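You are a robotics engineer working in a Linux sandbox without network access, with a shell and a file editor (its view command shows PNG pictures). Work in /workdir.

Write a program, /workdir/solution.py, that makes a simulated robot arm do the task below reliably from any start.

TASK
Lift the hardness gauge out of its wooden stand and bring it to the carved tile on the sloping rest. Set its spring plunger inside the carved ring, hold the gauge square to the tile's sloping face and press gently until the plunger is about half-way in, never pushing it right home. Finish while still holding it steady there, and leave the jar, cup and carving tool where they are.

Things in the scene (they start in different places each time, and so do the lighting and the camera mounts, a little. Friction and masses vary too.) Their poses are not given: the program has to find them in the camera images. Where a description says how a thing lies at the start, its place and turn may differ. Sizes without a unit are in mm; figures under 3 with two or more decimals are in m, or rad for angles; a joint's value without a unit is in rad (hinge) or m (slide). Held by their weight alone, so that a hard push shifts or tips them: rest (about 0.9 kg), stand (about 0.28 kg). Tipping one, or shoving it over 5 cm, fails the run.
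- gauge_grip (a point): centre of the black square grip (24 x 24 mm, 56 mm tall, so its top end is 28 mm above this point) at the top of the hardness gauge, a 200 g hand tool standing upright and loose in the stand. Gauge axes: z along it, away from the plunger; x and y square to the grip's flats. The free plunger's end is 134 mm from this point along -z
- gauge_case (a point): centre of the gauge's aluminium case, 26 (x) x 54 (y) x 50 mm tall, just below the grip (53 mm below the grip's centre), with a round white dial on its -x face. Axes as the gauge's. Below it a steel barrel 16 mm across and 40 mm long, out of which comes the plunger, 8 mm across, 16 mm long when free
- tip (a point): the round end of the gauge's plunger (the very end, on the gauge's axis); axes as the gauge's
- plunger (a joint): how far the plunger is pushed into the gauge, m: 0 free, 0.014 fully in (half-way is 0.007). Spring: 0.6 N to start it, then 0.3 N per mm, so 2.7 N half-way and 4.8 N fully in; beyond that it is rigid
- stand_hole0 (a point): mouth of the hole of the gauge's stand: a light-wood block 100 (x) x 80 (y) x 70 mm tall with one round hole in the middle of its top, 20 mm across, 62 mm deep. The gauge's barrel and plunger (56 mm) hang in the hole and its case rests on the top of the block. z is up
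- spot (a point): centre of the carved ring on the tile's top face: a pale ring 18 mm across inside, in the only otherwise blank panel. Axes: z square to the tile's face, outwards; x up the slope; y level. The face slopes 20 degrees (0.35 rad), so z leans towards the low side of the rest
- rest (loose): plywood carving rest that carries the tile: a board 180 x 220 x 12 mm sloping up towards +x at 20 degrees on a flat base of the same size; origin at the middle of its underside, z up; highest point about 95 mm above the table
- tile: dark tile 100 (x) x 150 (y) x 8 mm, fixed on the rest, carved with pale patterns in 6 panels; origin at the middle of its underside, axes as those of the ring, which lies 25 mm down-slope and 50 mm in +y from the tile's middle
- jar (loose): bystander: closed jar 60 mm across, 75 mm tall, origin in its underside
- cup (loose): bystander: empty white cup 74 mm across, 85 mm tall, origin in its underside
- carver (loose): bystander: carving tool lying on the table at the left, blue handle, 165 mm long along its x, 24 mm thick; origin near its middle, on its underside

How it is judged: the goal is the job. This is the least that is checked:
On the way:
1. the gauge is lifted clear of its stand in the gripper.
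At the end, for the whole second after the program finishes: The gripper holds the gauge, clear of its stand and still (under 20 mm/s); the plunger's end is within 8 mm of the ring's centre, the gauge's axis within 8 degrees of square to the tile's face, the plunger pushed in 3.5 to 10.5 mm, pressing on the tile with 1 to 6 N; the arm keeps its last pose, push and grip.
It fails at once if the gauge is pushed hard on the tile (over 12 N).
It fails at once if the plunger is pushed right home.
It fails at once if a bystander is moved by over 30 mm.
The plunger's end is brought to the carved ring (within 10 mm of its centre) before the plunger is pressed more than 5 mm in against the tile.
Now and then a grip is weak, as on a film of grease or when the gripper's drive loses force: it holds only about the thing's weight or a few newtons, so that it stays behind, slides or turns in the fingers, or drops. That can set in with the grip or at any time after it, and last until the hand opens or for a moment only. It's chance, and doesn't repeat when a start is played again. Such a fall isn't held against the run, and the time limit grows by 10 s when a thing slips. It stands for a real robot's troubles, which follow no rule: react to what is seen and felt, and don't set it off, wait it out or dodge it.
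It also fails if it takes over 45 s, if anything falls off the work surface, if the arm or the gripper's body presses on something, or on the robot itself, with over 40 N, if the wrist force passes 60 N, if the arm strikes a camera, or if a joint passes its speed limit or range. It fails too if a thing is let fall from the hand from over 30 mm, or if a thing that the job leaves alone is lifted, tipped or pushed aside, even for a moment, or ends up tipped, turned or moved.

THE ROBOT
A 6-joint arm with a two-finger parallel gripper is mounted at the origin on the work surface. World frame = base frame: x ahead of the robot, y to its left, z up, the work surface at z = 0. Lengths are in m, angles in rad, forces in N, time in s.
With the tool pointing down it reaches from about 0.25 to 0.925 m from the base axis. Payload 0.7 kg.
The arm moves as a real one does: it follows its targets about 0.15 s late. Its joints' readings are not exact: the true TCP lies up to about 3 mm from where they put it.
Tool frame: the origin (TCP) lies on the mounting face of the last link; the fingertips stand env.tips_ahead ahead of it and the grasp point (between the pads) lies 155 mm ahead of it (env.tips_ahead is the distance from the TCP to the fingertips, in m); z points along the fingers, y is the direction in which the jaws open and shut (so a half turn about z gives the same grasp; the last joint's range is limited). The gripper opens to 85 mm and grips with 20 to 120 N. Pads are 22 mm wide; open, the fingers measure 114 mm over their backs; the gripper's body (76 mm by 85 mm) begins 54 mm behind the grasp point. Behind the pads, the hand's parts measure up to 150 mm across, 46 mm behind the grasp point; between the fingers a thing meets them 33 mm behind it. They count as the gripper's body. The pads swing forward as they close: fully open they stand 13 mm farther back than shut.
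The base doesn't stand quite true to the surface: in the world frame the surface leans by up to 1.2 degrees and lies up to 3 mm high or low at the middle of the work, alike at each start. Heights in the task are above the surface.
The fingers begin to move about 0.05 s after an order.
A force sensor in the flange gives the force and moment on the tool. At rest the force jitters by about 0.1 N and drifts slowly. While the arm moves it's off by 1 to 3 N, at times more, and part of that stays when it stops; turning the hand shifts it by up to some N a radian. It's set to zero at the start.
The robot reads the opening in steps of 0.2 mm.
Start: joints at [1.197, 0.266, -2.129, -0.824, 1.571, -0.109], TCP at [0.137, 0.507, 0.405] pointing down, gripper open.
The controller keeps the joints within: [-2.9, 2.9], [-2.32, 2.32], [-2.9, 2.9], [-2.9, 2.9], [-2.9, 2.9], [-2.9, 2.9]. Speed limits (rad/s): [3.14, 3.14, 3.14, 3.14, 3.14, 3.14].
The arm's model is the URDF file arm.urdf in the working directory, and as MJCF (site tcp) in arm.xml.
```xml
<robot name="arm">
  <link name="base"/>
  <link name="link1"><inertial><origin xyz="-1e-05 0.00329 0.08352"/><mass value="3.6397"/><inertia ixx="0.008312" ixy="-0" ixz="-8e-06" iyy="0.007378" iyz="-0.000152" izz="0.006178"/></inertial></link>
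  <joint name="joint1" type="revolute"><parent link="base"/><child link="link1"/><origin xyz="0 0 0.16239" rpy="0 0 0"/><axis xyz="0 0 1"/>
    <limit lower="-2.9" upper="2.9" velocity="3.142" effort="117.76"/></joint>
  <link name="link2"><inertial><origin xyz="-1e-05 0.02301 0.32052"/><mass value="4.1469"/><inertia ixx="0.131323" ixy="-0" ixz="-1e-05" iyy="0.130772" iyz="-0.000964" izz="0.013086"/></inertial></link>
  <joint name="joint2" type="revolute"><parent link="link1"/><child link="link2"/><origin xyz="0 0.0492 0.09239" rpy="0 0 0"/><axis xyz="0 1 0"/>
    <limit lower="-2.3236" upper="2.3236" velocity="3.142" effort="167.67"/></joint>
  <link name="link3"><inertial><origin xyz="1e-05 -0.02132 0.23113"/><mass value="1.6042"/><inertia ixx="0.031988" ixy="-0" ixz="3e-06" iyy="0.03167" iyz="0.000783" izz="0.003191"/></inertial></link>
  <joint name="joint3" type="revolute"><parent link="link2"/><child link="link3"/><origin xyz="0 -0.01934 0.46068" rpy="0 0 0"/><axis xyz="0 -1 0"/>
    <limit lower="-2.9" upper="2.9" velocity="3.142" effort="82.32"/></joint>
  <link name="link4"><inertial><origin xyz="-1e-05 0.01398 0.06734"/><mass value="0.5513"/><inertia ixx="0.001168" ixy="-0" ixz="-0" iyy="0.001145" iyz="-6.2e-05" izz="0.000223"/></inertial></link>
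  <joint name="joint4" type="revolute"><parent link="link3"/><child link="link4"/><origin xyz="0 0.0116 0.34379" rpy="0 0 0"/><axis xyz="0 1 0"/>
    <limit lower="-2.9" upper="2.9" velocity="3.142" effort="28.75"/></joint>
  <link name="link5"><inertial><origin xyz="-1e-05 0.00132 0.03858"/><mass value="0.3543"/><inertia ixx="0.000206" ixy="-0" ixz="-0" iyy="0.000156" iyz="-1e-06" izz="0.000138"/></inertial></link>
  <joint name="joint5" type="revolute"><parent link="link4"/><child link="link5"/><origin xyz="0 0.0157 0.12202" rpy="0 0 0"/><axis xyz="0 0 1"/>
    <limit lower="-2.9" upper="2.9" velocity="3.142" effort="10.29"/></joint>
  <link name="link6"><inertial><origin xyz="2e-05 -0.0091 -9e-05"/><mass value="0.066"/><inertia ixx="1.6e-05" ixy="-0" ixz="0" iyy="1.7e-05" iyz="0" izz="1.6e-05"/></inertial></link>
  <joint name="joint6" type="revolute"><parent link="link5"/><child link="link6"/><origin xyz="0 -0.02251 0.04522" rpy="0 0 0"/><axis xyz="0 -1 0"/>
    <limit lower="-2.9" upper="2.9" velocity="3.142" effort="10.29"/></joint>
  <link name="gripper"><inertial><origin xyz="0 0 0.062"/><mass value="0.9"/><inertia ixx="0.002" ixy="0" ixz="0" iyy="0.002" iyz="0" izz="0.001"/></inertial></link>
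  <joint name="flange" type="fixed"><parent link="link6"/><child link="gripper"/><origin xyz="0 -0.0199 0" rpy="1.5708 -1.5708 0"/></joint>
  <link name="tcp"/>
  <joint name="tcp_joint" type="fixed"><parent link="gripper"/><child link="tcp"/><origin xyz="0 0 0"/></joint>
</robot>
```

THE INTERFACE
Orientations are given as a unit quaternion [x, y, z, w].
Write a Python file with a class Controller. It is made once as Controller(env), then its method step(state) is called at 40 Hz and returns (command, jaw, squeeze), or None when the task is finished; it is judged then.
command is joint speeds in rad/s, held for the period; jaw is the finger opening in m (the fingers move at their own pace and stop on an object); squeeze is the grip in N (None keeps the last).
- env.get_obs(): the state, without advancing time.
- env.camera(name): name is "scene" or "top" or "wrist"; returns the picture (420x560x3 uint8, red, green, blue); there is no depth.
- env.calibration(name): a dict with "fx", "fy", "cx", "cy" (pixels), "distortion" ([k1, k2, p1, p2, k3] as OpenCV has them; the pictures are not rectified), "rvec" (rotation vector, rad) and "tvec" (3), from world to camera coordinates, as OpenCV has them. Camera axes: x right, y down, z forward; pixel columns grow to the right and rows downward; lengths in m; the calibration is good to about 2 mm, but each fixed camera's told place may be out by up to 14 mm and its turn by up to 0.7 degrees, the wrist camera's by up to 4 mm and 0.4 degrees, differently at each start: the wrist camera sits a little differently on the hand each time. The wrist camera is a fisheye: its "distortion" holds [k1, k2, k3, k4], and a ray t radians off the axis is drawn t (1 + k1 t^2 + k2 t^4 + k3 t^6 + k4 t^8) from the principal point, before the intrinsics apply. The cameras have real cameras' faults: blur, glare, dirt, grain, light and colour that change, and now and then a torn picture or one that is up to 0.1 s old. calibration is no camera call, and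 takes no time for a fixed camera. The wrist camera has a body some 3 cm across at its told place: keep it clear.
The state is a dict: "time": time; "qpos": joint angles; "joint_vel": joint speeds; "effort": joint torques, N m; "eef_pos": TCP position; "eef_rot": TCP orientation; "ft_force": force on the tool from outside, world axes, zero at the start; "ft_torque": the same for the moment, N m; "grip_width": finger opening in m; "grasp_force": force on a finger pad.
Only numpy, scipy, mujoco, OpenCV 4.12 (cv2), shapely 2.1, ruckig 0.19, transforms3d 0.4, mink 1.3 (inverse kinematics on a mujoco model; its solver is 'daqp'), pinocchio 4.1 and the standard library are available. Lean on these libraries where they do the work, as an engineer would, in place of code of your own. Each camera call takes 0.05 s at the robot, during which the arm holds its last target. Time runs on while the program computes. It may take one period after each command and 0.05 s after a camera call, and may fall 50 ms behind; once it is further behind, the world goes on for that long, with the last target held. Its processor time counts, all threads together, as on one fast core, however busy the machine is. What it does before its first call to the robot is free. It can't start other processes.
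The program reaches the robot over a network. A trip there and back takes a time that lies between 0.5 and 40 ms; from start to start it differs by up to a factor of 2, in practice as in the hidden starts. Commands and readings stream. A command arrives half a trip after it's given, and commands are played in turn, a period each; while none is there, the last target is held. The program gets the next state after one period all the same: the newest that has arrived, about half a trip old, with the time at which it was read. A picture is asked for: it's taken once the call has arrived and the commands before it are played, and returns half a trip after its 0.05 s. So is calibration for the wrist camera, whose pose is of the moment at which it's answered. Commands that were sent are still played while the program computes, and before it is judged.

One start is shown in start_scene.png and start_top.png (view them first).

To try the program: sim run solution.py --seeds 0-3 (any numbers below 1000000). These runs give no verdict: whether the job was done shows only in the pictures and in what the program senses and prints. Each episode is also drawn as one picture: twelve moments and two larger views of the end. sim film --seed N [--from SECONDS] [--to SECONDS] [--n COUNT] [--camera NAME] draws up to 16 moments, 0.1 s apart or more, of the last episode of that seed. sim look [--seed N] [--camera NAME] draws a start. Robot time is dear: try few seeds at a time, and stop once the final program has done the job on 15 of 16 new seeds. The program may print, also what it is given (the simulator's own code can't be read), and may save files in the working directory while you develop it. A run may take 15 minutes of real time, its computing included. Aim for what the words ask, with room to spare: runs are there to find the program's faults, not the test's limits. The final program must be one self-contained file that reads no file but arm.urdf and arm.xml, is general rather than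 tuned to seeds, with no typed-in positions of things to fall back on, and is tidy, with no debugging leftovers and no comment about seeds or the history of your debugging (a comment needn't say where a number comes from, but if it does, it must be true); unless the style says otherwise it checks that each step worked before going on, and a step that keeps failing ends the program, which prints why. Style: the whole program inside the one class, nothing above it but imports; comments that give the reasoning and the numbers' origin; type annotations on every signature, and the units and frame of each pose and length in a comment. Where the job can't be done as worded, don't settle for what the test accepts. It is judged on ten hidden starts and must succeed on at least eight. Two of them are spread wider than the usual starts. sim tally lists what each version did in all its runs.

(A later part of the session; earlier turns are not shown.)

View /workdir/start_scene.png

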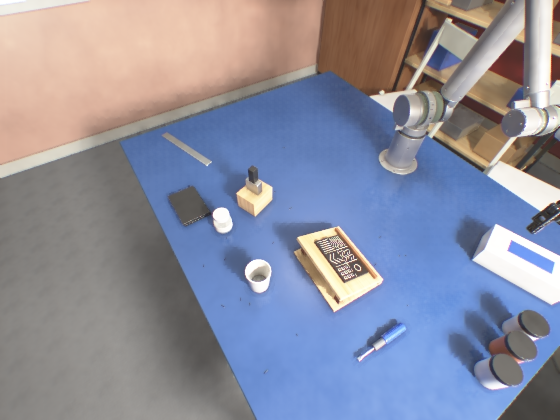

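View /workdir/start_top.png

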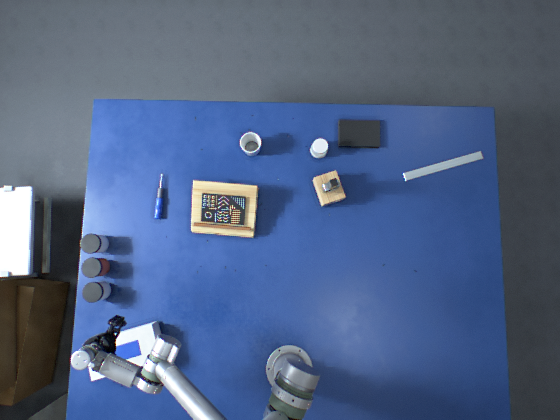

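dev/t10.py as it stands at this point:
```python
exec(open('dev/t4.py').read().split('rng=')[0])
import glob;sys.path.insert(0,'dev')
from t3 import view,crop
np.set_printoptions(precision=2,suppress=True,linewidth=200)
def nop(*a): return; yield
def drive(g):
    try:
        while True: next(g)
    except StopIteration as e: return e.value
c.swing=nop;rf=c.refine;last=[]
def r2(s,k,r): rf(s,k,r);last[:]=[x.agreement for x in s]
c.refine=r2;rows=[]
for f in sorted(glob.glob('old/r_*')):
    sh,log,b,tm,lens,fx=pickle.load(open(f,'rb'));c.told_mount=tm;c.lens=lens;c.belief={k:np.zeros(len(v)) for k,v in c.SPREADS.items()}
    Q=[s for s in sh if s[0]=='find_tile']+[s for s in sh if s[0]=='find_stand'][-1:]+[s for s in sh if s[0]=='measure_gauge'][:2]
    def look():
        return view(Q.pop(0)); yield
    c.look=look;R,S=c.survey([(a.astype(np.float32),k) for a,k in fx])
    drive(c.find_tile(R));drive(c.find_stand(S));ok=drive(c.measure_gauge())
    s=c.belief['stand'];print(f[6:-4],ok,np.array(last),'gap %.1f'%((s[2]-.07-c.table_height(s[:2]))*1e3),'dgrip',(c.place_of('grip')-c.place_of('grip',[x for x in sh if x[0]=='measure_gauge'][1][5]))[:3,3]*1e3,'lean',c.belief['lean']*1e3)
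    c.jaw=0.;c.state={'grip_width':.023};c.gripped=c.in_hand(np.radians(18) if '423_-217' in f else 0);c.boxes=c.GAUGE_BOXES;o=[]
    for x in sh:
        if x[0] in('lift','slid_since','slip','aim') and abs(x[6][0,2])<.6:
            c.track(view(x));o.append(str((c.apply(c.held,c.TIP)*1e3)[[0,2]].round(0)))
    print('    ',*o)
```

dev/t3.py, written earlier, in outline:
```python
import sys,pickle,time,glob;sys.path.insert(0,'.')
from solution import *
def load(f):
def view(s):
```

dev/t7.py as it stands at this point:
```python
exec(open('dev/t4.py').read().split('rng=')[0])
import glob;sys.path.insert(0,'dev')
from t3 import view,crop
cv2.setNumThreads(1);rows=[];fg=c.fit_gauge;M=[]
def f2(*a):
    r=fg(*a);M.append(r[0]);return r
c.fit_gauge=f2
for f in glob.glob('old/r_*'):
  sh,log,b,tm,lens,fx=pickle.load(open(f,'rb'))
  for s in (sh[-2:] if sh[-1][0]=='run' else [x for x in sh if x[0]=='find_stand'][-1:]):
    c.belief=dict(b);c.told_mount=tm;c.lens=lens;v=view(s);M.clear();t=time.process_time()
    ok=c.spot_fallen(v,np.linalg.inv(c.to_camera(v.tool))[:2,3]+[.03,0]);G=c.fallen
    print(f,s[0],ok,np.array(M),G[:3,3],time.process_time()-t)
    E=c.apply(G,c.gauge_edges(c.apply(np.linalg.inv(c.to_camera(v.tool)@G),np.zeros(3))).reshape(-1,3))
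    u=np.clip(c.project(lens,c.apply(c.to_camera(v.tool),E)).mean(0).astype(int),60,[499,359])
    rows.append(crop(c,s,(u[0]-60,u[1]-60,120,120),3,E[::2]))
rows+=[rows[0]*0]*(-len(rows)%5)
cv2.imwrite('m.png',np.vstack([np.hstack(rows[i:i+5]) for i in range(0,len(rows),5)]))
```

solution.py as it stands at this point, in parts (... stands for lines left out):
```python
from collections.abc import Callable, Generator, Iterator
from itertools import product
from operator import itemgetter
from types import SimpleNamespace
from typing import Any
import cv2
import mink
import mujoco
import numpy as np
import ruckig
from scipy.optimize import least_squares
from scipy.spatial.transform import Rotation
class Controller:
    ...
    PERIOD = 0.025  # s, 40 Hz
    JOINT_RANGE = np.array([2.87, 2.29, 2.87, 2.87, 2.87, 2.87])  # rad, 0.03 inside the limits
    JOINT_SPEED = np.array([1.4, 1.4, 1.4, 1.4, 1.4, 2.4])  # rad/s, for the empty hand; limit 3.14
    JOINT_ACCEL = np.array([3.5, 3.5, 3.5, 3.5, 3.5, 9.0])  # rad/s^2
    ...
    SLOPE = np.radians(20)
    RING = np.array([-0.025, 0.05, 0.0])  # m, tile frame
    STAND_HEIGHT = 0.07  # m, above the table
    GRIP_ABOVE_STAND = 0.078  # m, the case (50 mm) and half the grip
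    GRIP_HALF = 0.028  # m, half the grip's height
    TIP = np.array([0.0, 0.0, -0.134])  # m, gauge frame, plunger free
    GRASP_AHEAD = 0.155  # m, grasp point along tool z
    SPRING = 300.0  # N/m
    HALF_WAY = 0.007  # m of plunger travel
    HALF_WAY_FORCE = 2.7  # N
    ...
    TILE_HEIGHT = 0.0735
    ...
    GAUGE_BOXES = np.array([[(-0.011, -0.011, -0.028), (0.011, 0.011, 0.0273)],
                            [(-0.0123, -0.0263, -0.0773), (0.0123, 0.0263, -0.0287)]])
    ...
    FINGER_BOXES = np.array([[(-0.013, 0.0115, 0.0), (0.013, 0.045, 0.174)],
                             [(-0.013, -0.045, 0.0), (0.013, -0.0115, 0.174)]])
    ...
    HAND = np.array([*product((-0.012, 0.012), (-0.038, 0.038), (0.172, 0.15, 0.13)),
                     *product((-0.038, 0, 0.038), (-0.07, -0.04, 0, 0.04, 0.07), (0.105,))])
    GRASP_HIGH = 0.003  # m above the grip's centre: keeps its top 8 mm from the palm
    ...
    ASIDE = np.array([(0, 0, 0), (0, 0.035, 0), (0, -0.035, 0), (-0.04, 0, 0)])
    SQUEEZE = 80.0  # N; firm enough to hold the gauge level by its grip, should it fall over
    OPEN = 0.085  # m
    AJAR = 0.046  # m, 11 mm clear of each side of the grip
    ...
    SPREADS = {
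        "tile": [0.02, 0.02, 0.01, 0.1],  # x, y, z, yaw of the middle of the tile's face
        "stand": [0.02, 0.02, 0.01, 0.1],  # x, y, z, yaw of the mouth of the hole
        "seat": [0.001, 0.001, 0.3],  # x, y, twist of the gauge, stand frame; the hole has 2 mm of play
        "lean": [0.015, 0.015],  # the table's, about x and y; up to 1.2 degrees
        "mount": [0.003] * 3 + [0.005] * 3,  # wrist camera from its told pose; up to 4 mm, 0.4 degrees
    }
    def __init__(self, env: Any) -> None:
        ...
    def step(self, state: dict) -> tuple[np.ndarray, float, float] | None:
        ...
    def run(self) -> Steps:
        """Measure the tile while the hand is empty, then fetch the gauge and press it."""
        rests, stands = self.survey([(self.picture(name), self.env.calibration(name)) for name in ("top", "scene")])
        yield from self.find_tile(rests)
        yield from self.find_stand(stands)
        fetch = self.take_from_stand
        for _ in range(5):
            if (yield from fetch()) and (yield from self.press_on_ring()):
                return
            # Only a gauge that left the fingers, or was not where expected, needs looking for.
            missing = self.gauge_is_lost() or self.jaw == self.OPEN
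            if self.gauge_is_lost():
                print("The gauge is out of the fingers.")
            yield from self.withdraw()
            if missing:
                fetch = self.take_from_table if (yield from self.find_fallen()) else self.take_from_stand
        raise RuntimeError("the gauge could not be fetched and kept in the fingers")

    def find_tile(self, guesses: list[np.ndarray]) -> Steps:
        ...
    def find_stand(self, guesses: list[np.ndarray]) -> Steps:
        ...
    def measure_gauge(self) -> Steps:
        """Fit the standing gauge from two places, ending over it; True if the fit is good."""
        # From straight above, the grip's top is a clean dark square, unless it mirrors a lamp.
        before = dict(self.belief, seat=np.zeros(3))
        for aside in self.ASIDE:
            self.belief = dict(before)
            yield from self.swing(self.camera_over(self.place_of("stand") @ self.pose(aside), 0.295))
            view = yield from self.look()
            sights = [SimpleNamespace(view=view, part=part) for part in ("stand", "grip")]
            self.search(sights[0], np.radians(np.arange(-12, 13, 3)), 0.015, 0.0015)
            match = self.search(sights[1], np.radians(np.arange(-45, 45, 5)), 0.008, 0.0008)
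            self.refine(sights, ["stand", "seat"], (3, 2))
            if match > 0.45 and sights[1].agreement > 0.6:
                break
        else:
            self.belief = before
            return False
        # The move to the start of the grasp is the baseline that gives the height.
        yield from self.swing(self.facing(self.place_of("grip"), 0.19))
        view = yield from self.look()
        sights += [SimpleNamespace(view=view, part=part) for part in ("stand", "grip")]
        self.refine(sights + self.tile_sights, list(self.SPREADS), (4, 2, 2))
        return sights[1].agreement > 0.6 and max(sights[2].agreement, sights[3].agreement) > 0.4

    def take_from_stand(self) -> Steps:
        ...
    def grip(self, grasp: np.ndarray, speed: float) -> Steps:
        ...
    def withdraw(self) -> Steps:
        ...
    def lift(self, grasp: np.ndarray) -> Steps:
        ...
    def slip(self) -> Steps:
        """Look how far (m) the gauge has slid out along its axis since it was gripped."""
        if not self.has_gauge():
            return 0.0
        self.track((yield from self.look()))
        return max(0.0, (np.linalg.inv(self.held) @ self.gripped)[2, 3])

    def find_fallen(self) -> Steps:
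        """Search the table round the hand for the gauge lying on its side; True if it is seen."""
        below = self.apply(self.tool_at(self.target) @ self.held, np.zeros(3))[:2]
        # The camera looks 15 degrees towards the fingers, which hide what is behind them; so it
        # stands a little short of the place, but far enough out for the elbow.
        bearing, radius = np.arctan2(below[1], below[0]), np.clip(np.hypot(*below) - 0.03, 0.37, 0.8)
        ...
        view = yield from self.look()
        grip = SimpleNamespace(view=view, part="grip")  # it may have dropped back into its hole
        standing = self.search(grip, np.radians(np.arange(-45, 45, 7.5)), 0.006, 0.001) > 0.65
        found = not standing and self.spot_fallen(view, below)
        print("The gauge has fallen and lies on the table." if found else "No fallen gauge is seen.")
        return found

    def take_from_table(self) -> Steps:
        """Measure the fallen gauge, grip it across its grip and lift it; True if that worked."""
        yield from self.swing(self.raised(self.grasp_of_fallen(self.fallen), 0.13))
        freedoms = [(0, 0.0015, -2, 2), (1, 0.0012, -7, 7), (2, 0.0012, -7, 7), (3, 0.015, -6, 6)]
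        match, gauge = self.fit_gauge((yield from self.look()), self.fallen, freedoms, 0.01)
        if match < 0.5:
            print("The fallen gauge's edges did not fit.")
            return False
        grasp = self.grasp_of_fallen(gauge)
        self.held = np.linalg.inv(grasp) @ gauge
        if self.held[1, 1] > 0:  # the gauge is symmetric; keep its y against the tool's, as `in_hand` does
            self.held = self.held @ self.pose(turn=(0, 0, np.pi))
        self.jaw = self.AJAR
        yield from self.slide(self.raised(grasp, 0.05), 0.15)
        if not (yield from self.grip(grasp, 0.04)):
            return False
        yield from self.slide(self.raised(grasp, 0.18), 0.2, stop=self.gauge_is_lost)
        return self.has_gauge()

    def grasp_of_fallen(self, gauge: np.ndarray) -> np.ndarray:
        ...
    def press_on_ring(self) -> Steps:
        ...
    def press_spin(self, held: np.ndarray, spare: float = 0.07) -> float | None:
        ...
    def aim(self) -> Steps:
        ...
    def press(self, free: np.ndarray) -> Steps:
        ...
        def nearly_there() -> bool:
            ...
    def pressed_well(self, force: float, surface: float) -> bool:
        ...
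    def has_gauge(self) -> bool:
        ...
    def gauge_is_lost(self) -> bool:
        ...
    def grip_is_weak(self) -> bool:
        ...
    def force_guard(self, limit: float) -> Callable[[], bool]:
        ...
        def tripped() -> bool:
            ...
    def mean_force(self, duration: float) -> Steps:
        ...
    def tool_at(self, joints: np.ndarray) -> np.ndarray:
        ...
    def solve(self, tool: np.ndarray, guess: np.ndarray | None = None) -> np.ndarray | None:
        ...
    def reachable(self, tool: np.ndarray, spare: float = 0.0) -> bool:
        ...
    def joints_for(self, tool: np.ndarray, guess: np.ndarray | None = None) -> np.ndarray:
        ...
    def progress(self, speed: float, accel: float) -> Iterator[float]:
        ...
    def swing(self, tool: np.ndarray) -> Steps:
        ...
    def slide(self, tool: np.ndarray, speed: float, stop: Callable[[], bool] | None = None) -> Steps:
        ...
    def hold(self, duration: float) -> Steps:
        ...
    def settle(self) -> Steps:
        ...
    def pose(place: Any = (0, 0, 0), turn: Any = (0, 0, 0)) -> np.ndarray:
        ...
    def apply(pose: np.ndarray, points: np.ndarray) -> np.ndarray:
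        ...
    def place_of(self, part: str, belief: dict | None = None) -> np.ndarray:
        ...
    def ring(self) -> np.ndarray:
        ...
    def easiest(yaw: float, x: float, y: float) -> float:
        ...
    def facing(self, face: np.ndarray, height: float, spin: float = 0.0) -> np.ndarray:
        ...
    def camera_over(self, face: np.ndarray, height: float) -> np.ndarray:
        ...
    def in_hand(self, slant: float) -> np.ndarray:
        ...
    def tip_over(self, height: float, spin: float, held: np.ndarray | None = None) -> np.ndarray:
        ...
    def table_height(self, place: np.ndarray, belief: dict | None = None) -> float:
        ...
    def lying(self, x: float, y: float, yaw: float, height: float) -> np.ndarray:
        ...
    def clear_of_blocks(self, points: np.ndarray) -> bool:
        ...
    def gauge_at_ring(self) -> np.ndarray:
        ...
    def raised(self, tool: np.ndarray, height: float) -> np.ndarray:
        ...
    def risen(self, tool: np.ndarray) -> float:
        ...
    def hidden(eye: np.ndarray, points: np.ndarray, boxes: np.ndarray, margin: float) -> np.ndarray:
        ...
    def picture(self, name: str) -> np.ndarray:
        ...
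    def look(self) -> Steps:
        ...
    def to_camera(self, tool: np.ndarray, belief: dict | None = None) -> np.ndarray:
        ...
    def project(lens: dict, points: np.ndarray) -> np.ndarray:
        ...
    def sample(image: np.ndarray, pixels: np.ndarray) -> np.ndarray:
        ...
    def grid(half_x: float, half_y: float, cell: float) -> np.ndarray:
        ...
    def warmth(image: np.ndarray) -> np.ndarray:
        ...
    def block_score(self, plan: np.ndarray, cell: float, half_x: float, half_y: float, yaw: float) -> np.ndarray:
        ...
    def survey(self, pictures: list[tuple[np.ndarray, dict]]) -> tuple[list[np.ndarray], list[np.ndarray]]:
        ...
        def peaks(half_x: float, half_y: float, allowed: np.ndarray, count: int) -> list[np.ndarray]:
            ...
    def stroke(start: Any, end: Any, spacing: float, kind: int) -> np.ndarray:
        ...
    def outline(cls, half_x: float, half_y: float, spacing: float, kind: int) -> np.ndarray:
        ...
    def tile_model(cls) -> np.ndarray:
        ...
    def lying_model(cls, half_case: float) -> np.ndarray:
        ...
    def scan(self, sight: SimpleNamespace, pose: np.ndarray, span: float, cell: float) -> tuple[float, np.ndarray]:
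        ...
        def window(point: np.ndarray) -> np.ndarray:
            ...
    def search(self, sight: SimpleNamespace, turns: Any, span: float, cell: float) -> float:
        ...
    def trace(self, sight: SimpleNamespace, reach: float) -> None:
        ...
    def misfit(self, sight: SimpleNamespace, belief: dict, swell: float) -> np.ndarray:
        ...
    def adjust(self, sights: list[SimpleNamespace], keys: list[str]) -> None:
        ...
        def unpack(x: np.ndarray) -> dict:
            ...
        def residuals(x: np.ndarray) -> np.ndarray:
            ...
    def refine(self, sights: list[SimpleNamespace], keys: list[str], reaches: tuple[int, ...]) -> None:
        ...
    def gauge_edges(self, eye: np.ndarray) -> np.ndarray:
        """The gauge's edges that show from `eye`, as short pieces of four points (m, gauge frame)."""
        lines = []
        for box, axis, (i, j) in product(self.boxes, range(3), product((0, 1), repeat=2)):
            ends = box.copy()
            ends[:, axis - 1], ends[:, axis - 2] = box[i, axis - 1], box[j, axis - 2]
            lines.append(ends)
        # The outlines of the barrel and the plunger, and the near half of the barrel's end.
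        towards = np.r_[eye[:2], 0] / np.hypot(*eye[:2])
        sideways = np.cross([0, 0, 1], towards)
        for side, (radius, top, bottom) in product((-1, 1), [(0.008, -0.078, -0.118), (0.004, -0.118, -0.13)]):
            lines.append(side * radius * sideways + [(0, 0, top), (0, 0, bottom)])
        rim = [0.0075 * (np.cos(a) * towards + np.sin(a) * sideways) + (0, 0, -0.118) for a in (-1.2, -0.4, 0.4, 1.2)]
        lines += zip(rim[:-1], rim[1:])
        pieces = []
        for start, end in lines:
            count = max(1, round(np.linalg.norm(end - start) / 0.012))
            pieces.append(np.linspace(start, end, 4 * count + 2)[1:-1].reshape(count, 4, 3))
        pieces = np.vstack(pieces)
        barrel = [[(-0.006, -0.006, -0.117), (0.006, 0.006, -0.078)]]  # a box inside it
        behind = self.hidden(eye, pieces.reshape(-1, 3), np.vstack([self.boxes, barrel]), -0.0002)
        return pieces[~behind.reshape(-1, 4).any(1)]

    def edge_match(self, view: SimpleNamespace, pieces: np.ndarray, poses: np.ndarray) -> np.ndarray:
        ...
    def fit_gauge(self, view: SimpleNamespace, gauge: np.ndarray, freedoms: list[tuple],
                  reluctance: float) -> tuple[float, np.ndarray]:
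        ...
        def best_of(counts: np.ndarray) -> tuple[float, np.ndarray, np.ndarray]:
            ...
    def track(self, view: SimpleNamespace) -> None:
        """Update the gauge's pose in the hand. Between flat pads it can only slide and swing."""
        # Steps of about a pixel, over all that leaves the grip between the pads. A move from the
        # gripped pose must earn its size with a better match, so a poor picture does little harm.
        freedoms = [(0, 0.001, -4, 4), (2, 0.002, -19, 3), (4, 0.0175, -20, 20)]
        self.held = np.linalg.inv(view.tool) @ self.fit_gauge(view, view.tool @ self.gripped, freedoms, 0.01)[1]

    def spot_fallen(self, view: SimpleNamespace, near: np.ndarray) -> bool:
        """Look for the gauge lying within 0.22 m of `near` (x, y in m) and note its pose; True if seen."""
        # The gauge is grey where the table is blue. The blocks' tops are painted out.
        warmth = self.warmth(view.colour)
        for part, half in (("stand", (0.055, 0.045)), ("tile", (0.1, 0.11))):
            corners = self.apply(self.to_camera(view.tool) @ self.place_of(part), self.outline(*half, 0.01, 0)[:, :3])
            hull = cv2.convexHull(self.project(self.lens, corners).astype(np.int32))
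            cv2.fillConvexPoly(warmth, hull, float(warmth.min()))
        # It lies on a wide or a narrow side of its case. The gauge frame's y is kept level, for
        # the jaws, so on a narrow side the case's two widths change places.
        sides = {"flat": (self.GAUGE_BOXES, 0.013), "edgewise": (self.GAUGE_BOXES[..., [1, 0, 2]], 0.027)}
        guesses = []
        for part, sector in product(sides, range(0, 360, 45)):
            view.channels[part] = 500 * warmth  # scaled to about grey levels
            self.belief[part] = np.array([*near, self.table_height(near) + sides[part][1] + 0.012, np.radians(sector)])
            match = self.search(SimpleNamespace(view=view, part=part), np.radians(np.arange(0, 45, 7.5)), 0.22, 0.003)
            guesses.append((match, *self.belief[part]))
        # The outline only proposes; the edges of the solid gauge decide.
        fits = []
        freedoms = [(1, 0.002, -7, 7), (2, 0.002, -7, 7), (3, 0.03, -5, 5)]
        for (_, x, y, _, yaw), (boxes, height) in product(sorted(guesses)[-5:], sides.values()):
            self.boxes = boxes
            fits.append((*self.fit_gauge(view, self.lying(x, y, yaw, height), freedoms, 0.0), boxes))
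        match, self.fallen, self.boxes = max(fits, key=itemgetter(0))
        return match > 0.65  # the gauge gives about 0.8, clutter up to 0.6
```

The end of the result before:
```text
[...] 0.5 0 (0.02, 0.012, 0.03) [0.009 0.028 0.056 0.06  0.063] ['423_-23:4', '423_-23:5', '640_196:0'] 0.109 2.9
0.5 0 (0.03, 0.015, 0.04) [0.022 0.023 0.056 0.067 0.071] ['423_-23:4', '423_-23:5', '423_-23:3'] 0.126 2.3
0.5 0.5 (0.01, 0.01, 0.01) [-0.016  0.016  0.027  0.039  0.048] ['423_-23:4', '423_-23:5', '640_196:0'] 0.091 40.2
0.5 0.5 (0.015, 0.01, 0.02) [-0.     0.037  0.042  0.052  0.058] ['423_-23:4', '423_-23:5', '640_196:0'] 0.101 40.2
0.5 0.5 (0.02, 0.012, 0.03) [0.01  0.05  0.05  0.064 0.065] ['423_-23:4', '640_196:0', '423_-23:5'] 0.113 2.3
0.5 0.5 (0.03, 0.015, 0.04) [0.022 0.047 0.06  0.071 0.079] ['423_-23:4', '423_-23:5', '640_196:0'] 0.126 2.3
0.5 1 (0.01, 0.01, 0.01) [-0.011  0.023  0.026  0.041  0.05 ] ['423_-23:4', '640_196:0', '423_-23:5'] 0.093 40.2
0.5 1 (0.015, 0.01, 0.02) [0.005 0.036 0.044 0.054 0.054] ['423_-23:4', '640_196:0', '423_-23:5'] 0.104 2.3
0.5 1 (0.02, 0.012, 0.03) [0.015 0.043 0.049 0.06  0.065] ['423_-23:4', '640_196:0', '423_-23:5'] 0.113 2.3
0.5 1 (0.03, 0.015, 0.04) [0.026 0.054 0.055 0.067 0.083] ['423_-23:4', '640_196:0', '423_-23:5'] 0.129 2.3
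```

```bash
cd /workdir; python - <<'E'
exec(open('dev/edit.py').read())
rep('''        """The gauge's edges that show from `eye`, as short pieces of four points (m, gauge frame)."""''','''        """The gauge's edges as seen from `eye`, in short pieces of four points (m, gauge frame)."""''')
between('        pieces = np.vstack(pieces)\n','    def spot_fallen','''        return np.vstack(pieces)

    def gauge_faces(self) -> np.ndarray:
        """Points spread over the middle of each face of the grip and the case (m, gauge frame)."""
        inner = np.linspace(0.2, 0.8, 4)
        shares = np.array([np.roll(share, axis) for axis in range(3) for share in product((0, 1), inner, inner)])
        return np.vstack([low + shares * (high - low) for low, high in self.boxes])

    def in_sight(self, view: SimpleNamespace, gauge: np.ndarray, points: np.ndarray) -> np.ndarray:
        """Which points (..., 3; m, gauge frame) the gauge at the pose `gauge` and the fingers leave in view."""
        eye, flat = np.linalg.inv(self.to_camera(view.tool) @ gauge)[:3, 3], points.reshape(-1, 3)
        barrel = [[(-0.006, -0.006, -0.117), (0.006, 0.006, -0.078)]]  # m, a box inside it
        covered = self.hidden(eye, flat, np.vstack([self.boxes, barrel]), -0.0002)
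        if self.has_gauge():
            held = np.linalg.inv(view.tool) @ gauge
            covered |= self.hidden(self.apply(held, eye), self.apply(held, flat), self.FINGER_BOXES, 0.001)
        return ~covered.reshape(points.shape[:-1])

    def gauge_match(self, view: SimpleNamespace, pieces: np.ndarray, faces: np.ndarray, poses: np.ndarray) -> np.ndarray:
        """How well the edges and faces (m, gauge frame) suit the picture for each pose (camera frame).

        The case mirrors its surroundings, so an edge of any colour and either sign counts. Edges
        that cross a piece or a face count against it, or the tile's carving would match too.
        """
        smooth = cv2.GaussianBlur(view.colour, (0, 0), 0.7)
        slopes = cv2.Sobel(smooth, -1, 1, 0, scale=1 / 8), cv2.Sobel(smooth, -1, 0, 1, scale=1 / 8)

        def drawn(points: np.ndarray) -> np.ndarray:
            """Pixels of the points (m, gauge frame), one row for each pose."""
            points = points.reshape(-1, 3) @ poses[:, :3, :3].transpose(0, 2, 1) + poses[:, None, :3, 3]
            return self.project(self.lens, points.astype(np.float32))

        def vote(slope: np.ndarray) -> np.ndarray:
            """Each pose's mean steepness, from 0 to 1; it levels off above 10 grey levels a pixel."""
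            steepness = np.linalg.norm(slope, axis=-1)
            return np.mean(steepness / (steepness + 10), 1)

        pixels = drawn(pieces).reshape(len(poses), -1, 4, 2)
        along = pixels[:, :, 3] - pixels[:, :, 0]
        along /= np.linalg.norm(along, axis=-1, keepdims=True) + 1e-6
        dx, dy = (sum(self.sample(slope, pixels[:, :, k]) for k in range(4)) / 4 for slope in slopes)
        on_edges = vote(dx * along[..., 1:] - dy * along[..., :1])
        crossing = vote(dx * along[..., :1] + dy * along[..., 1:])
        on_faces = vote(self.sample(np.hypot(*slopes), drawn(faces)))
        return on_edges - (crossing + on_faces) / 2

    def fit_gauge(self, view: SimpleNamespace, gauge: np.ndarray, freedoms: list[tuple]) -> tuple[float, np.ndarray]:
        """The best match and pose of the gauge on a grid about the pose `gauge`, then on a finer one.

        A freedom is (axis, step, first count, last count, reluctance). Axes 0 to 2 are moves (m)
        along the gauge's x, y and z, 3 to 5 turns (rad) about them. The reluctance scales the
        gain in match that a move has to bring.
        """
        to_camera = self.to_camera(view.tool) @ gauge
        pieces, faces = self.gauge_edges(np.linalg.inv(to_camera)[:3, 3]), self.gauge_faces()
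        pieces, faces = pieces[self.in_sight(view, gauge, pieces).all(1)], faces[self.in_sight(view, gauge, faces)]
        axes, steps, firsts, lasts, reluctance = map(np.array, zip(*freedoms))

        def best_of(counts: np.ndarray) -> tuple[float, np.ndarray, np.ndarray]:
            """Match, step counts and pose of the best among the rows of step counts."""
            moves = np.zeros((len(counts), 6))
            moves[:, axes] = counts * steps
            poses = np.tile(np.eye(4), (len(counts), 1, 1))
            poses[:, :3, :3], poses[:, :3, 3] = Rotation.from_rotvec(moves[:, 3:]).as_matrix(), moves[:, :3]
            matches = self.gauge_match(view, pieces, faces, to_camera @ poses)
            best = np.argmax(matches - np.log1p((counts / 1.7) ** 2) @ reluctance)
            return matches[best], counts[best], gauge @ poses[best]

        coarse = best_of(np.array(list(product(*map(range, firsts, lasts + 1)))))[1]
        match, _, pose = best_of(coarse + np.array(list(product(range(-4, 5), repeat=len(axes)))) / 4)
        return match, pose

    def track(self, view: SimpleNamespace) -> None:
        """Update the gauge's pose in the hand. Between flat pads it can only slide and swing."""
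        # Steps of about a pixel. Each look starts from the gripped pose, so that a poor picture
        # does no lasting harm, and favours sliding out, which is where the weight pulls.
        freedoms = [(0, 0.001, -4, 4, 0.03), (2, 0.002, -19, 3, 0.015), (4, 0.0175, -12, 12, 0.04)]
        self.held = np.linalg.inv(view.tool) @ self.fit_gauge(view, view.tool @ self.gripped, freedoms)[1]

''')
rep("freedoms = [(1, 0.002, -7, 7), (2, 0.002, -7, 7), (3, 0.03, -5, 5)]","freedoms = [(1, 0.002, -7, 7, 0), (2, 0.002, -7, 7, 0), (3, 0.03, -5, 5, 0)]")
rep("height), freedoms, 0.0)","height), freedoms)")
rep("freedoms = [(0, 0.0015, -2, 2), (1, 0.0012, -7, 7), (2, 0.0012, -7, 7), (3, 0.015, -6, 6)]","freedoms = [(0, 0.0015, -2, 2, 0.02), (1, 0.0012, -7, 7, 0), (2, 0.0012, -7, 7, 0), (3, 0.015, -6, 6, 0)]")
rep("self.fallen, freedoms, 0.01)","self.fallen, freedoms)")
save()
E
OMP_NUM_THREADS=1 python dev/t10.py | grep -v gap
cat > dev/t7.py <<'E'
exec(open('dev/t4.py').read().split('rng=')[0])
import glob;sys.path.insert(0,'dev')
from t3 import view,crop
cv2.setNumThreads(1);fg=c.fit_gauge;M=[]
def f2(*a):
    r=fg(*a);M.append(r[0]);return r
c.fit_gauge=f2
for f in sorted(glob.glob('old/r_*')):
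  sh,log,b,tm,lens,fx=pickle.load(open(f,'rb'))
  for i,s in enumerate(sh):
    if s[0] not in ('run','find_fallen','find_stand'): continue
    c.belief=dict(b);c.told_mount=tm;c.lens=lens;v=view(s);M.clear();t=time.process_time()
    ok=c.spot_fallen(v,np.linalg.inv(c.to_camera(v.tool))[:2,3]+[.03,0]);G=c.fallen;m=max(M);t=time.process_time()-t;m2=None
    if i+1<len(sh) and sh[i+1][0]=='take_from_table':
        m2=fg(view(sh[i+1]),G,[(0, 0.0015, -2, 2, 0.02), (1, 0.0012, -7, 7, 0), (2, 0.0012, -7, 7, 0), (3, 0.015, -6, 6, 0)]);m2=(round(float(m2[0]),2),(m2[1]-G)[:3,3]*1e3)
    print(f[6:-4],s[0],round(m,2),G[:3,3],round(t,1),m2)
E
OMP_NUM_THREADS=1 python dev/t7.py
```

```text
     [ 43. 285.] [ 42. 286.] [ 43. 285.] [ 43. 286.] [ 42. 285.] [ 42. 286.] [ 42. 286.]
     [ -3. 305.] [-13. 304.] [-13. 303.] [-13. 304.] [-14. 307.] [-13. 304.]
     [ -2. 292.] [ -1. 292.] [ -1. 292.] [ -1. 292.] [ -1. 291.]
     [ -2. 291.] [ -3. 291.]
     [ -3. 292.] [ -0. 290.] [ -0. 290.] [ -1. 292.] [ -0. 290.]
     [ -1. 292.] [ -2. 292.]
     [ -3. 290.] [ -2. 291.] [ -0. 291.] [ -1. 292.] [ -1. 291.]
     [ -3. 291.] [ -3. 292.] [ -2. 291.] [ -2. 292.] [ -2. 291.]
     [ -2. 292.] [ -1. 292.] [ -1. 292.] [  0. 291.] [ -1. 291.]
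     [ -2. 292.] [ -1. 292.] [ -1. 292.] [ -0. 293.] [  1. 290.]
     [ -2. 291.] [ -2. 292.]
     [ -3. 292.] [ -1. 291.] [ -1. 292.] [ -1. 290.] [ -2. 291.]
     [ -2. 296.] [ -1. 300.]
     [ -2. 291.] [ -2. 291.]
     [ -3. 291.] [ -2. 292.]
     [ -3. 303.] [ -2. 304.] [ -2. 305.] [ -1. 306.] [ -2. 304.] [ -2. 304.] [ -1. 304.] [ -1. 304.]
     [ -2. 290.] [ -2. 290.] [ -2. 292.] [ -2. 291.] [ -1. 292.]
423_-217_203 find_stand 0.09 [0.434 0.276 0.029] 1.5 None
423_-238_168 find_stand 0.1 [0.531 0.337 0.028] 1.6 None
430_196_-175 find_stand 0.1 [ 0.846 -0.129  0.028] 1.6 None
430_196_-175 find_stand 0.11 [0.909 0.423 0.034] 1.5 None
430_196_-175 find_stand 0.17 [ 0.7   -0.428  0.024] 1.5 None
430_196_-175 find_stand 0.09 [0.368 0.109 0.015] 1.5 None
437_119_-119 find_stand 0.16 [0.415 0.037 0.027] 1.6 None
437_119_-119 find_fallen 0.38 [0.203 0.172 0.028] 1.4 (0.48, array([ 0.667, -1.471, -0.012]))
451_-203_231 find_stand 0.15 [0.724 0.423 0.028] 1.5 None
479_-280_126 find_stand 0.21 [0.765 0.172 0.026] 1.5 None
479_-280_126 find_fallen 0.4 [ 0.288 -0.156  0.02 ] 1.3 (0.45, array([0.046, 0.948, 0.011]))
486_-119_112 find_stand 0.19 [ 0.758 -0.07   0.027] 1.5 None
493_-259_329 find_stand 0.09 [0.43  0.542 0.01 ] 1.4 None
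507_-105_168 find_stand 0.13 [ 0.464 -0.008  0.028] 1.4 None
521_308_-245 find_stand 0.34 [ 0.686 -0.427  0.027] 1.4 None
549_231_-161 find_stand 0.27 [ 0.818 -0.051  0.026] 1.3 None
549_231_-161 run 0.33 [0.508 0.079 0.011] 1.5 None
549_231_-161 run 0.37 [0.508 0.079 0.011] 1.3 None
591_112_-77 find_stand 0.17 [0.569 0.014 0.029] 1.4 None
619_245_-203 find_stand 0.11 [ 0.303 -0.01   0.022] 1.4 None
619_245_-203 find_fallen 0.12 [0.249 0.025 0.008] 1.4 None
619_245_-203 find_fallen 0.37 [ 0.318 -0.011  0.008] 1.5 (0.46, array([-0.587, -0.383,  2.241]))
619_245_-203 find_fallen 0.36 [ 0.279 -0.013  0.008] 1.5 (0.44, array([ 0.068, -0.61 ,  1.87 ]))
626_-91_259 find_stand 0.16 [ 0.716 -0.008  0.029] 1.3 None
626_-91_259 find_fallen 0.41 [0.332 0.173 0.016] 1.3 (0.5, array([-2.174, -1.067,  0.357]))
633_-252_245 find_stand 0.21 [0.848 0.129 0.028] 1.3 None
633_-252_245 find_fallen 0.34 [ 0.483 -0.121  0.009] 1.4 (0.45, array([-0.01 ,  2.469,  0.766]))
640_196_-196 find_stand 0.12 [0.684 0.124 0.03 ] 1.4 None
654_280_-105 find_stand 0.14 [0.726 0.159 0.029] 1.3 None
```

```bash
cd /workdir; python - <<'E'
exec(open('dev/edit.py').read())
between('            fits.append((*self.fit_gauge','\0' if False else '        return match > 0.65','''            match, gauge = self.fit_gauge(view, self.lying(x, y, yaw, height), freedoms)
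            # A ruler has much the same edges, but not a grip that is darker than its case.
            centres = self.apply(self.to_camera(view.tool) @ gauge, np.array([[(0.012, 0, 0), (height, 0, -0.035)]]))
            grip, case = self.sample(view.channels["grip"], self.project(self.lens, centres))[0]
            fits.append((match * (grip < case - 10), gauge, boxes))
        match, self.fallen, self.boxes = max(fits, key=itemgetter(0))
''')
rep("return match > 0.65  # the gauge gives about 0.8, clutter up to 0.6","return match > 0.25  # the gauge gives about 0.35")
rep("        if match < 0.5:\n","        if match < 0.3:  # from this near the gauge gives about 0.45\n")
rep("if match > 0.45 and sights[1].agreement > 0.6:","if match > 0.45 and sights[1].agreement > 0.5:")
rep("return sights[1].agreement > 0.6 and max","return sights[1].agreement > 0.5 and max")
rep("centres = self.apply(self.to_camera(view.tool) @ gauge, np.array([[(0.012, 0, 0), (height, 0, -0.035)]]))","spots = self.apply(self.to_camera(view.tool) @ gauge, np.array([[(0.012, 0, 0), (height, 0, -0.05)]]))")
rep("self.project(self.lens, centres)","self.project(self.lens, spots)")
save()
E
sed -i 's/print(f\[6:-4\],s\[0\],/print(f[6:-4],s[0],ok,/' dev/t7.py; OMP_NUM_THREADS=1 python dev/t7.py | awk '{print $1,$2,$3,$4}' | grep -v 'find_stand False'; awk 'length>120{print FNR": "length}' solution.py; sim run solution.py --seeds 200-207
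```

```text
437_119_-119 find_fallen True 0.38
479_-280_126 find_fallen True 0.4
549_231_-161 run True 0.33
549_231_-161 run True 0.37
619_245_-203 find_fallen False 0.12
619_245_-203 find_fallen True 0.37
619_245_-203 find_fallen True 0.36
626_-91_259 find_fallen True 0.41
633_-252_245 find_fallen True 0.34
963: 121
seed 200: ran (24.11 s, 0.98 s of it while the program computed)
  peaks (forces smoothed over 0.04 s; joint_speed as a share of its limit): {'wrist_N': 6.56, 'joint_speed': 0.74}
  printed:
    Pressing with 2.65 N; by the camera 6.9 mm in, 0.9 mm from the ring's centre, 0.3 degrees from square.
seed 201: ran (24.74 s, 0.97 s of it while the program computed)
  peaks (forces smoothed over 0.04 s; joint_speed as a share of its limit): {'wrist_N': 5.61, 'joint_speed': 0.74}
  printed:
    Pressing with 2.60 N; by the camera 5.7 mm in, 0.8 mm from the ring's centre, 0.1 degrees from square.
seed 202: ran (23.42 s, 0.87 s of it while the program computed)
  peaks (forces smoothed over 0.04 s; joint_speed as a share of its limit): {'wrist_N': 5.23, 'joint_speed': 0.74}
  printed:
    Pressing with 2.47 N; by the camera 6.8 mm in, 0.9 mm from the ring's centre, 0.1 degrees from square.
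seed 203: ran (24.96 s, 1.05 s of it while the program computed)
  peaks (forces smoothed over 0.04 s; joint_speed as a share of its limit): {'wrist_N': 4.18, 'joint_speed': 0.74}
  printed:
    Pressing with 2.47 N; by the camera 5.9 mm in, 1.1 mm from the ring's centre, 0.3 degrees from square.
seed 204: ran (31.75 s, 1.06 s of it while the program computed)
  peaks (forces smoothed over 0.04 s; joint_speed as a share of its limit): {'wrist_N': 9.3, 'joint_speed': 0.74}
  printed:
    Weak grip (81 N, slid 1 mm); setting the gauge down.
    The grip is weak; gripping again.
    Pressing with 2.46 N; by the camera 4.9 mm in, 1.0 mm from the ring's centre, 0.3 degrees from square.
seed 205: ran (25.14 s, 0.88 s of it while the program computed)
  peaks (forces smoothed over 0.04 s; joint_speed as a share of its limit): {'wrist_N': 5.85, 'joint_speed': 0.74}
  printed:
    Pressing with 2.81 N; by the camera 6.8 mm in, 0.8 mm from the ring's centre, 0.2 degrees from square.
seed 206: ran (24.53 s, 0.85 s of it while the program computed)
  peaks (forces smoothed over 0.04 s; joint_speed as a share of its limit): {'wrist_N': 5.45, 'joint_speed': 0.74}
  printed:
    Pressing with 2.77 N; by the camera 5.9 mm in, 0.7 mm from the ring's centre, 0.1 degrees from square.
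seed 207: ran (23.43 s, 0.91 s of it while the program computed)
  peaks (forces smoothed over 0.04 s; joint_speed as a share of its limit): {'wrist_N': 7.32, 'joint_speed': 0.74}
  printed:
    Pressing with 2.53 N; by the camera 4.9 mm in, 1.4 mm from the ring's centre, 0.1 degrees from square.
seed 200 drawn, picture: /workdir/pics/film_37_200.png
seed 201 drawn, picture: /workdir/pics/film_37_201.png
seed 202 drawn, picture: /workdir/pics/film_37_202.png
seed 203 drawn, picture: /workdir/pics/film_37_203.png
seed 204 drawn, picture: /workdir/pics/film_37_204.png
seed 205 drawn, picture: /workdir/pics/film_37_205.png
seed 206 drawn, picture: /workdir/pics/film_37_206.png
seed 207 drawn, picture: /workdir/pics/film_37_207.png
8 run
```

```bash
cd /workdir; sim run solution.py --seeds 208-215 | grep -v drawn; python - <<'E'
import glob,cv2,numpy as np
a=[];b=[]
for s in range(200,216):
    im=cv2.imread(sorted(glob.glob(f'pics/film_*_{s}.png'))[-1])
    w=cv2.resize(im[675+170:675+290,250:370],(360,360),interpolation=cv2.INTER_CUBIC);cv2.putText(w,str(s),(5,25),0,.8,(0,0,255),2);a.append(w)
    b.append(im[675+120:675+360,700:1120])
cv2.imwrite('m.png',np.vstack([np.hstack(a[i:i+4]) for i in range(0,16,4)]));cv2.imwrite('m2.png',np.vstack([np.hstack(b[i:i+4]) for i in range(0,16,4)]))
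E
```

View /workdir/m.png

View /workdir/m2.png

```text
seed 208: ran (25.98 s, 0.92 s of it while the program computed)
  peaks (forces smoothed over 0.04 s; joint_speed as a share of its limit): {'wrist_N': 8.53, 'joint_speed': 0.74}
  printed:
    The grip is weak; gripping again.
    Pressing with 2.70 N; by the camera 7.0 mm in, 0.5 mm from the ring's centre, 0.1 degrees from square.
seed 209: ran (25.63 s, 0.95 s of it while the program computed)
  peaks (forces smoothed over 0.04 s; joint_speed as a share of its limit): {'wrist_N': 6.94, 'joint_speed': 0.74}
  printed:
    Pressing with 2.69 N; by the camera 7.3 mm in, 0.8 mm from the ring's centre, 0.2 degrees from square.
seed 210: ran (25.26 s, 1.12 s of it while the program computed)
  peaks (forces smoothed over 0.04 s; joint_speed as a share of its limit): {'wrist_N': 6.2, 'joint_speed': 0.74}
  printed:
    Pressing with 2.51 N; by the camera 6.1 mm in, 0.8 mm from the ring's centre, 0.7 degrees from square.
seed 211: ran (25.0 s, 0.92 s of it while the program computed)
  peaks (forces smoothed over 0.04 s; joint_speed as a share of its limit): {'wrist_N': 5.99, 'joint_speed': 0.74}
  printed:
    Pressing with 2.62 N; by the camera 6.1 mm in, 1.0 mm from the ring's centre, 0.1 degrees from square.
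seed 212: ran (25.29 s, 1.02 s of it while the program computed)
  peaks (forces smoothed over 0.04 s; joint_speed as a share of its limit): {'wrist_N': 5.54, 'joint_speed': 0.74}
  printed:
    Pressing with 2.91 N; by the camera 7.2 mm in, 0.4 mm from the ring's centre, 0.3 degrees from square.
seed 213: ran (24.77 s, 1.04 s of it while the program computed)
  peaks (forces smoothed over 0.04 s; joint_speed as a share of its limit): {'wrist_N': 5.97, 'joint_speed': 0.74}
  printed:
    Pressing with 2.47 N; by the camera 6.2 mm in, 1.3 mm from the ring's centre, 0.2 degrees from square.
seed 214: ran (24.02 s, 0.97 s of it while the program computed)
  peaks (forces smoothed over 0.04 s; joint_speed as a share of its limit): {'wrist_N': 5.79, 'joint_speed': 0.74}
  printed:
    Pressing with 2.49 N; by the camera 5.6 mm in, 0.2 mm from the ring's centre, 0.2 degrees from square.
seed 215: ran (26.37 s, 1.02 s of it while the program computed)
  peaks (forces smoothed over 0.04 s; joint_speed as a share of its limit): {'wrist_N': 6.66, 'joint_speed': 0.74}
  printed:
    Pressing with 2.88 N; by the camera 9.9 mm in, 0.7 mm from the ring's centre, 0.1 degrees from square.
8 run
```

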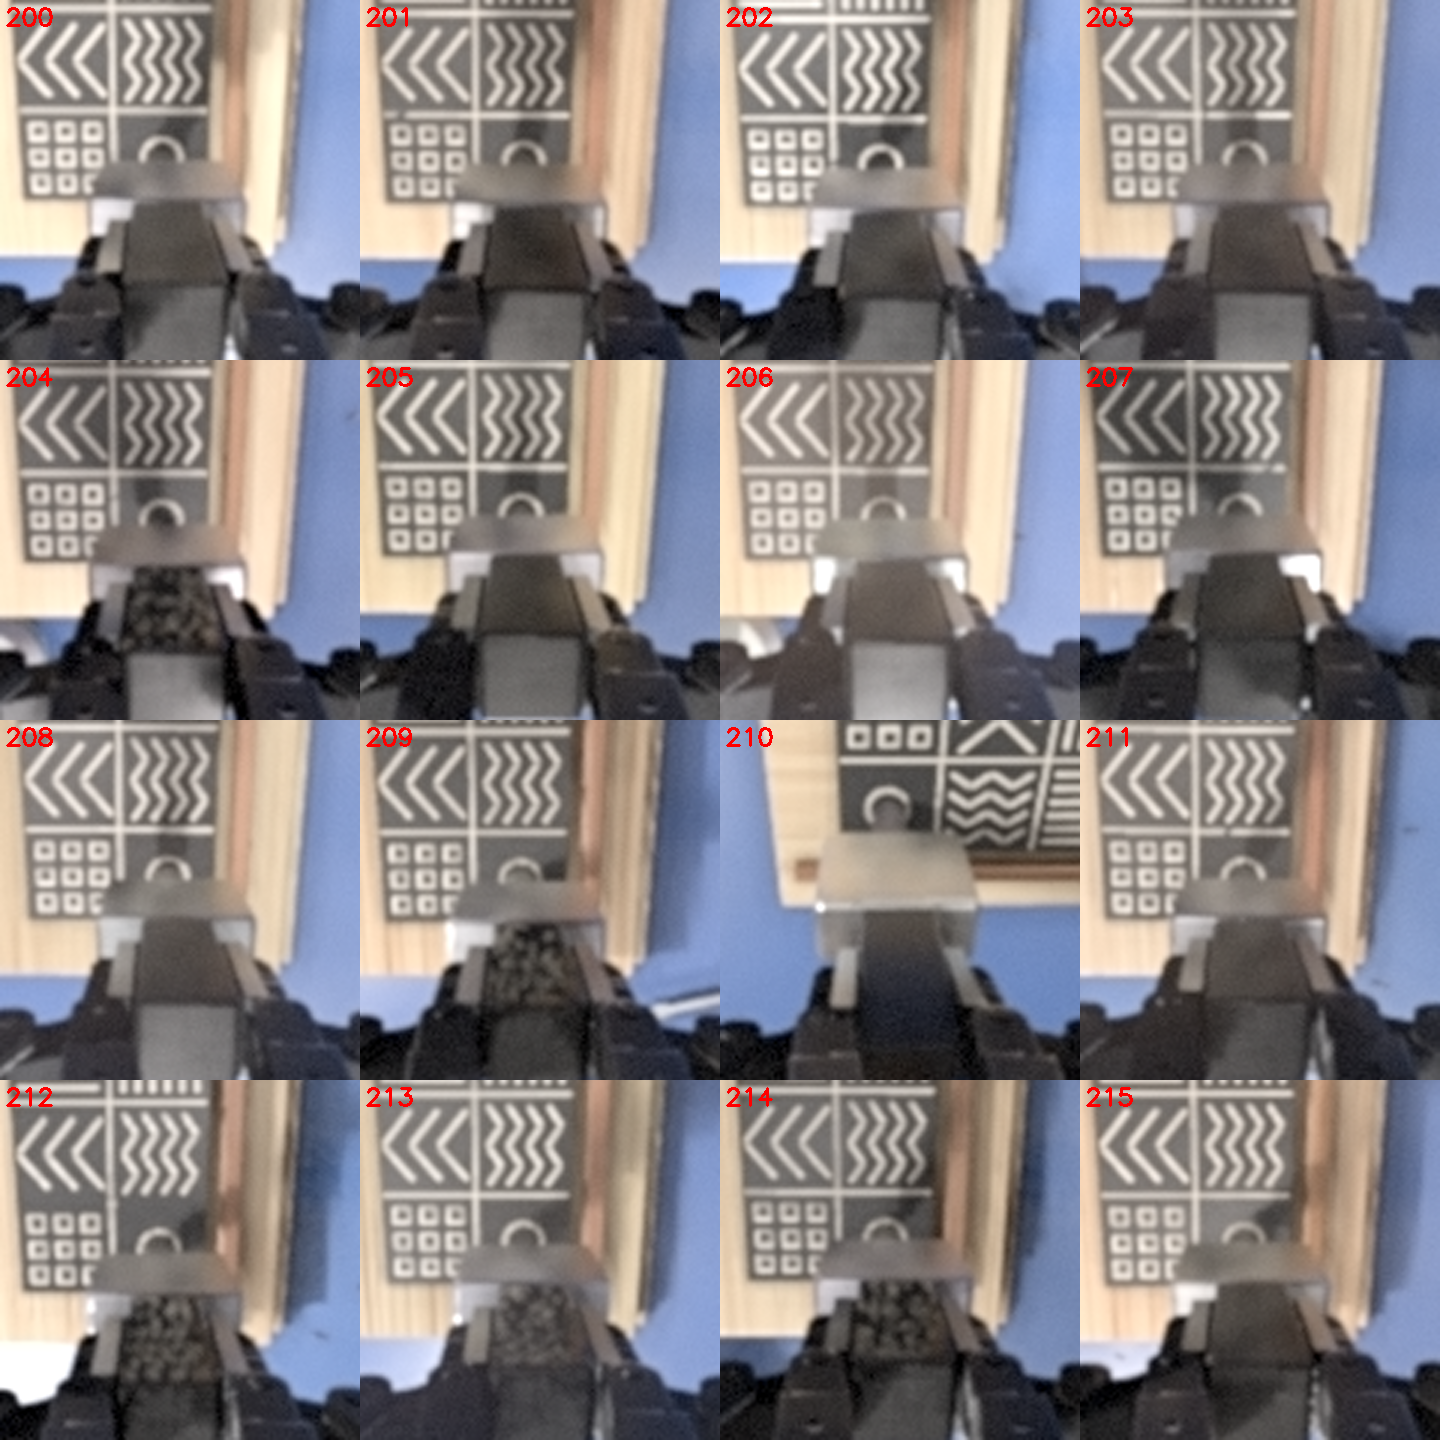

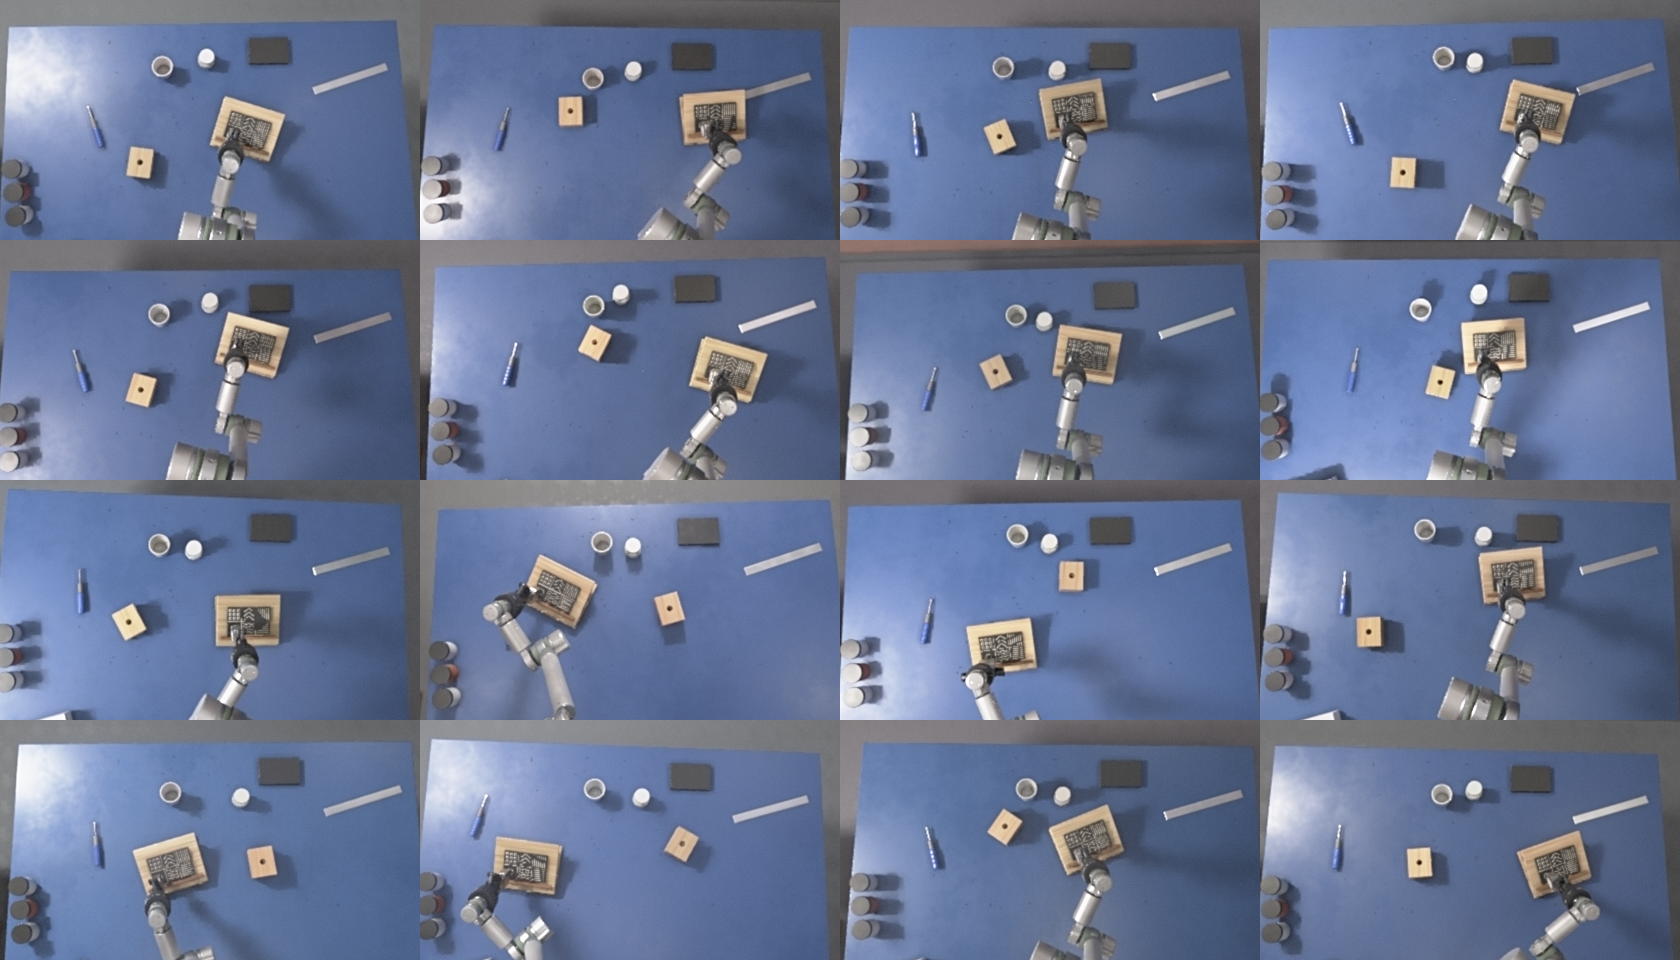

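```bash
cd /workdir; python - <<'E'
import ast
src=open('solution.py').read();t=ast.parse(src)
print({type(n).__name__ for n in t.body},len(src.splitlines()))
F=[n for n in ast.walk(t) if isinstance(n,ast.FunctionDef)]
print('unannotated',[f.name for f in F if f.returns is None or any(a.annotation is None and a.arg not in('self','cls') for a in f.args.args)])
print('unused',[f.name for f in F if src.count(f.name)<2], 'seed' in src.lower())
E
sim tally | tail -40; rm -rf m.png m2.png looks.txt __pycache__ old data
```

```text
{'ClassDef', 'Import', 'ImportFrom'} 1052
unannotated []
unused ['__init__'] False
versions 1-2: 4 runs
version 3, dev/p2.py: 3 runs, on seeds 4-6; peak wrist force 7 N, highest fall 0 mm, largest shift of a thing to be left alone 0 mm
version 4, dev/logged.py: 8 runs, on seeds 10-17; peak wrist force 49 N, highest fall 0 mm, largest shift of a thing to be left alone 0 mm
version 5, dev/drop0.py: 2 runs, on seeds 10,20; peak wrist force 6 N, highest fall 32 mm, largest shift of a thing to be left alone 0 mm
version 6, dev/drop1.py: 2 runs, on seeds 21-22; peak wrist force 5 N, highest fall 17 mm, largest shift of a thing to be left alone 0 mm
version 7, dev/drop0.py: 2 runs, on seeds 10,20; peak wrist force 8 N, highest fall 26 mm, largest shift of a thing to be left alone 0 mm
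version 8, dev/drop1.py: 2 runs, on seeds 21,23; peak wrist force 8 N, highest fall 16 mm, largest shift of a thing to be left alone 0 mm
version 9, dev/logged.py: 2 runs, on seeds 145,155; peak wrist force 27 N, highest fall 21 mm, largest shift of a thing to be left alone 0 mm
version 10, dev/slid0.py: 1 runs, on seeds 30; peak wrist force 6 N, highest fall 12 mm, largest shift of a thing to be left alone 0 mm
version 11, dev/slid1.py: 1 runs, on seeds 31; peak wrist force 11 N, highest fall 0 mm, largest shift of a thing to be left alone 0 mm
version 12, dev/slid1.py: 1 runs, on seeds 31; peak wrist force 9 N, highest fall 0 mm, largest shift of a thing to be left alone 0 mm
version 13, dev/drop1.py: 1 runs, on seeds 24; peak wrist force 9 N, highest fall 27 mm, largest shift of a thing to be left alone 0 mm
version 14, solution.py as it stands: 16 runs, on seeds 200-215; peak wrist force 9 N, highest fall 1 mm, largest shift of a thing to be left alone 0 mm
```

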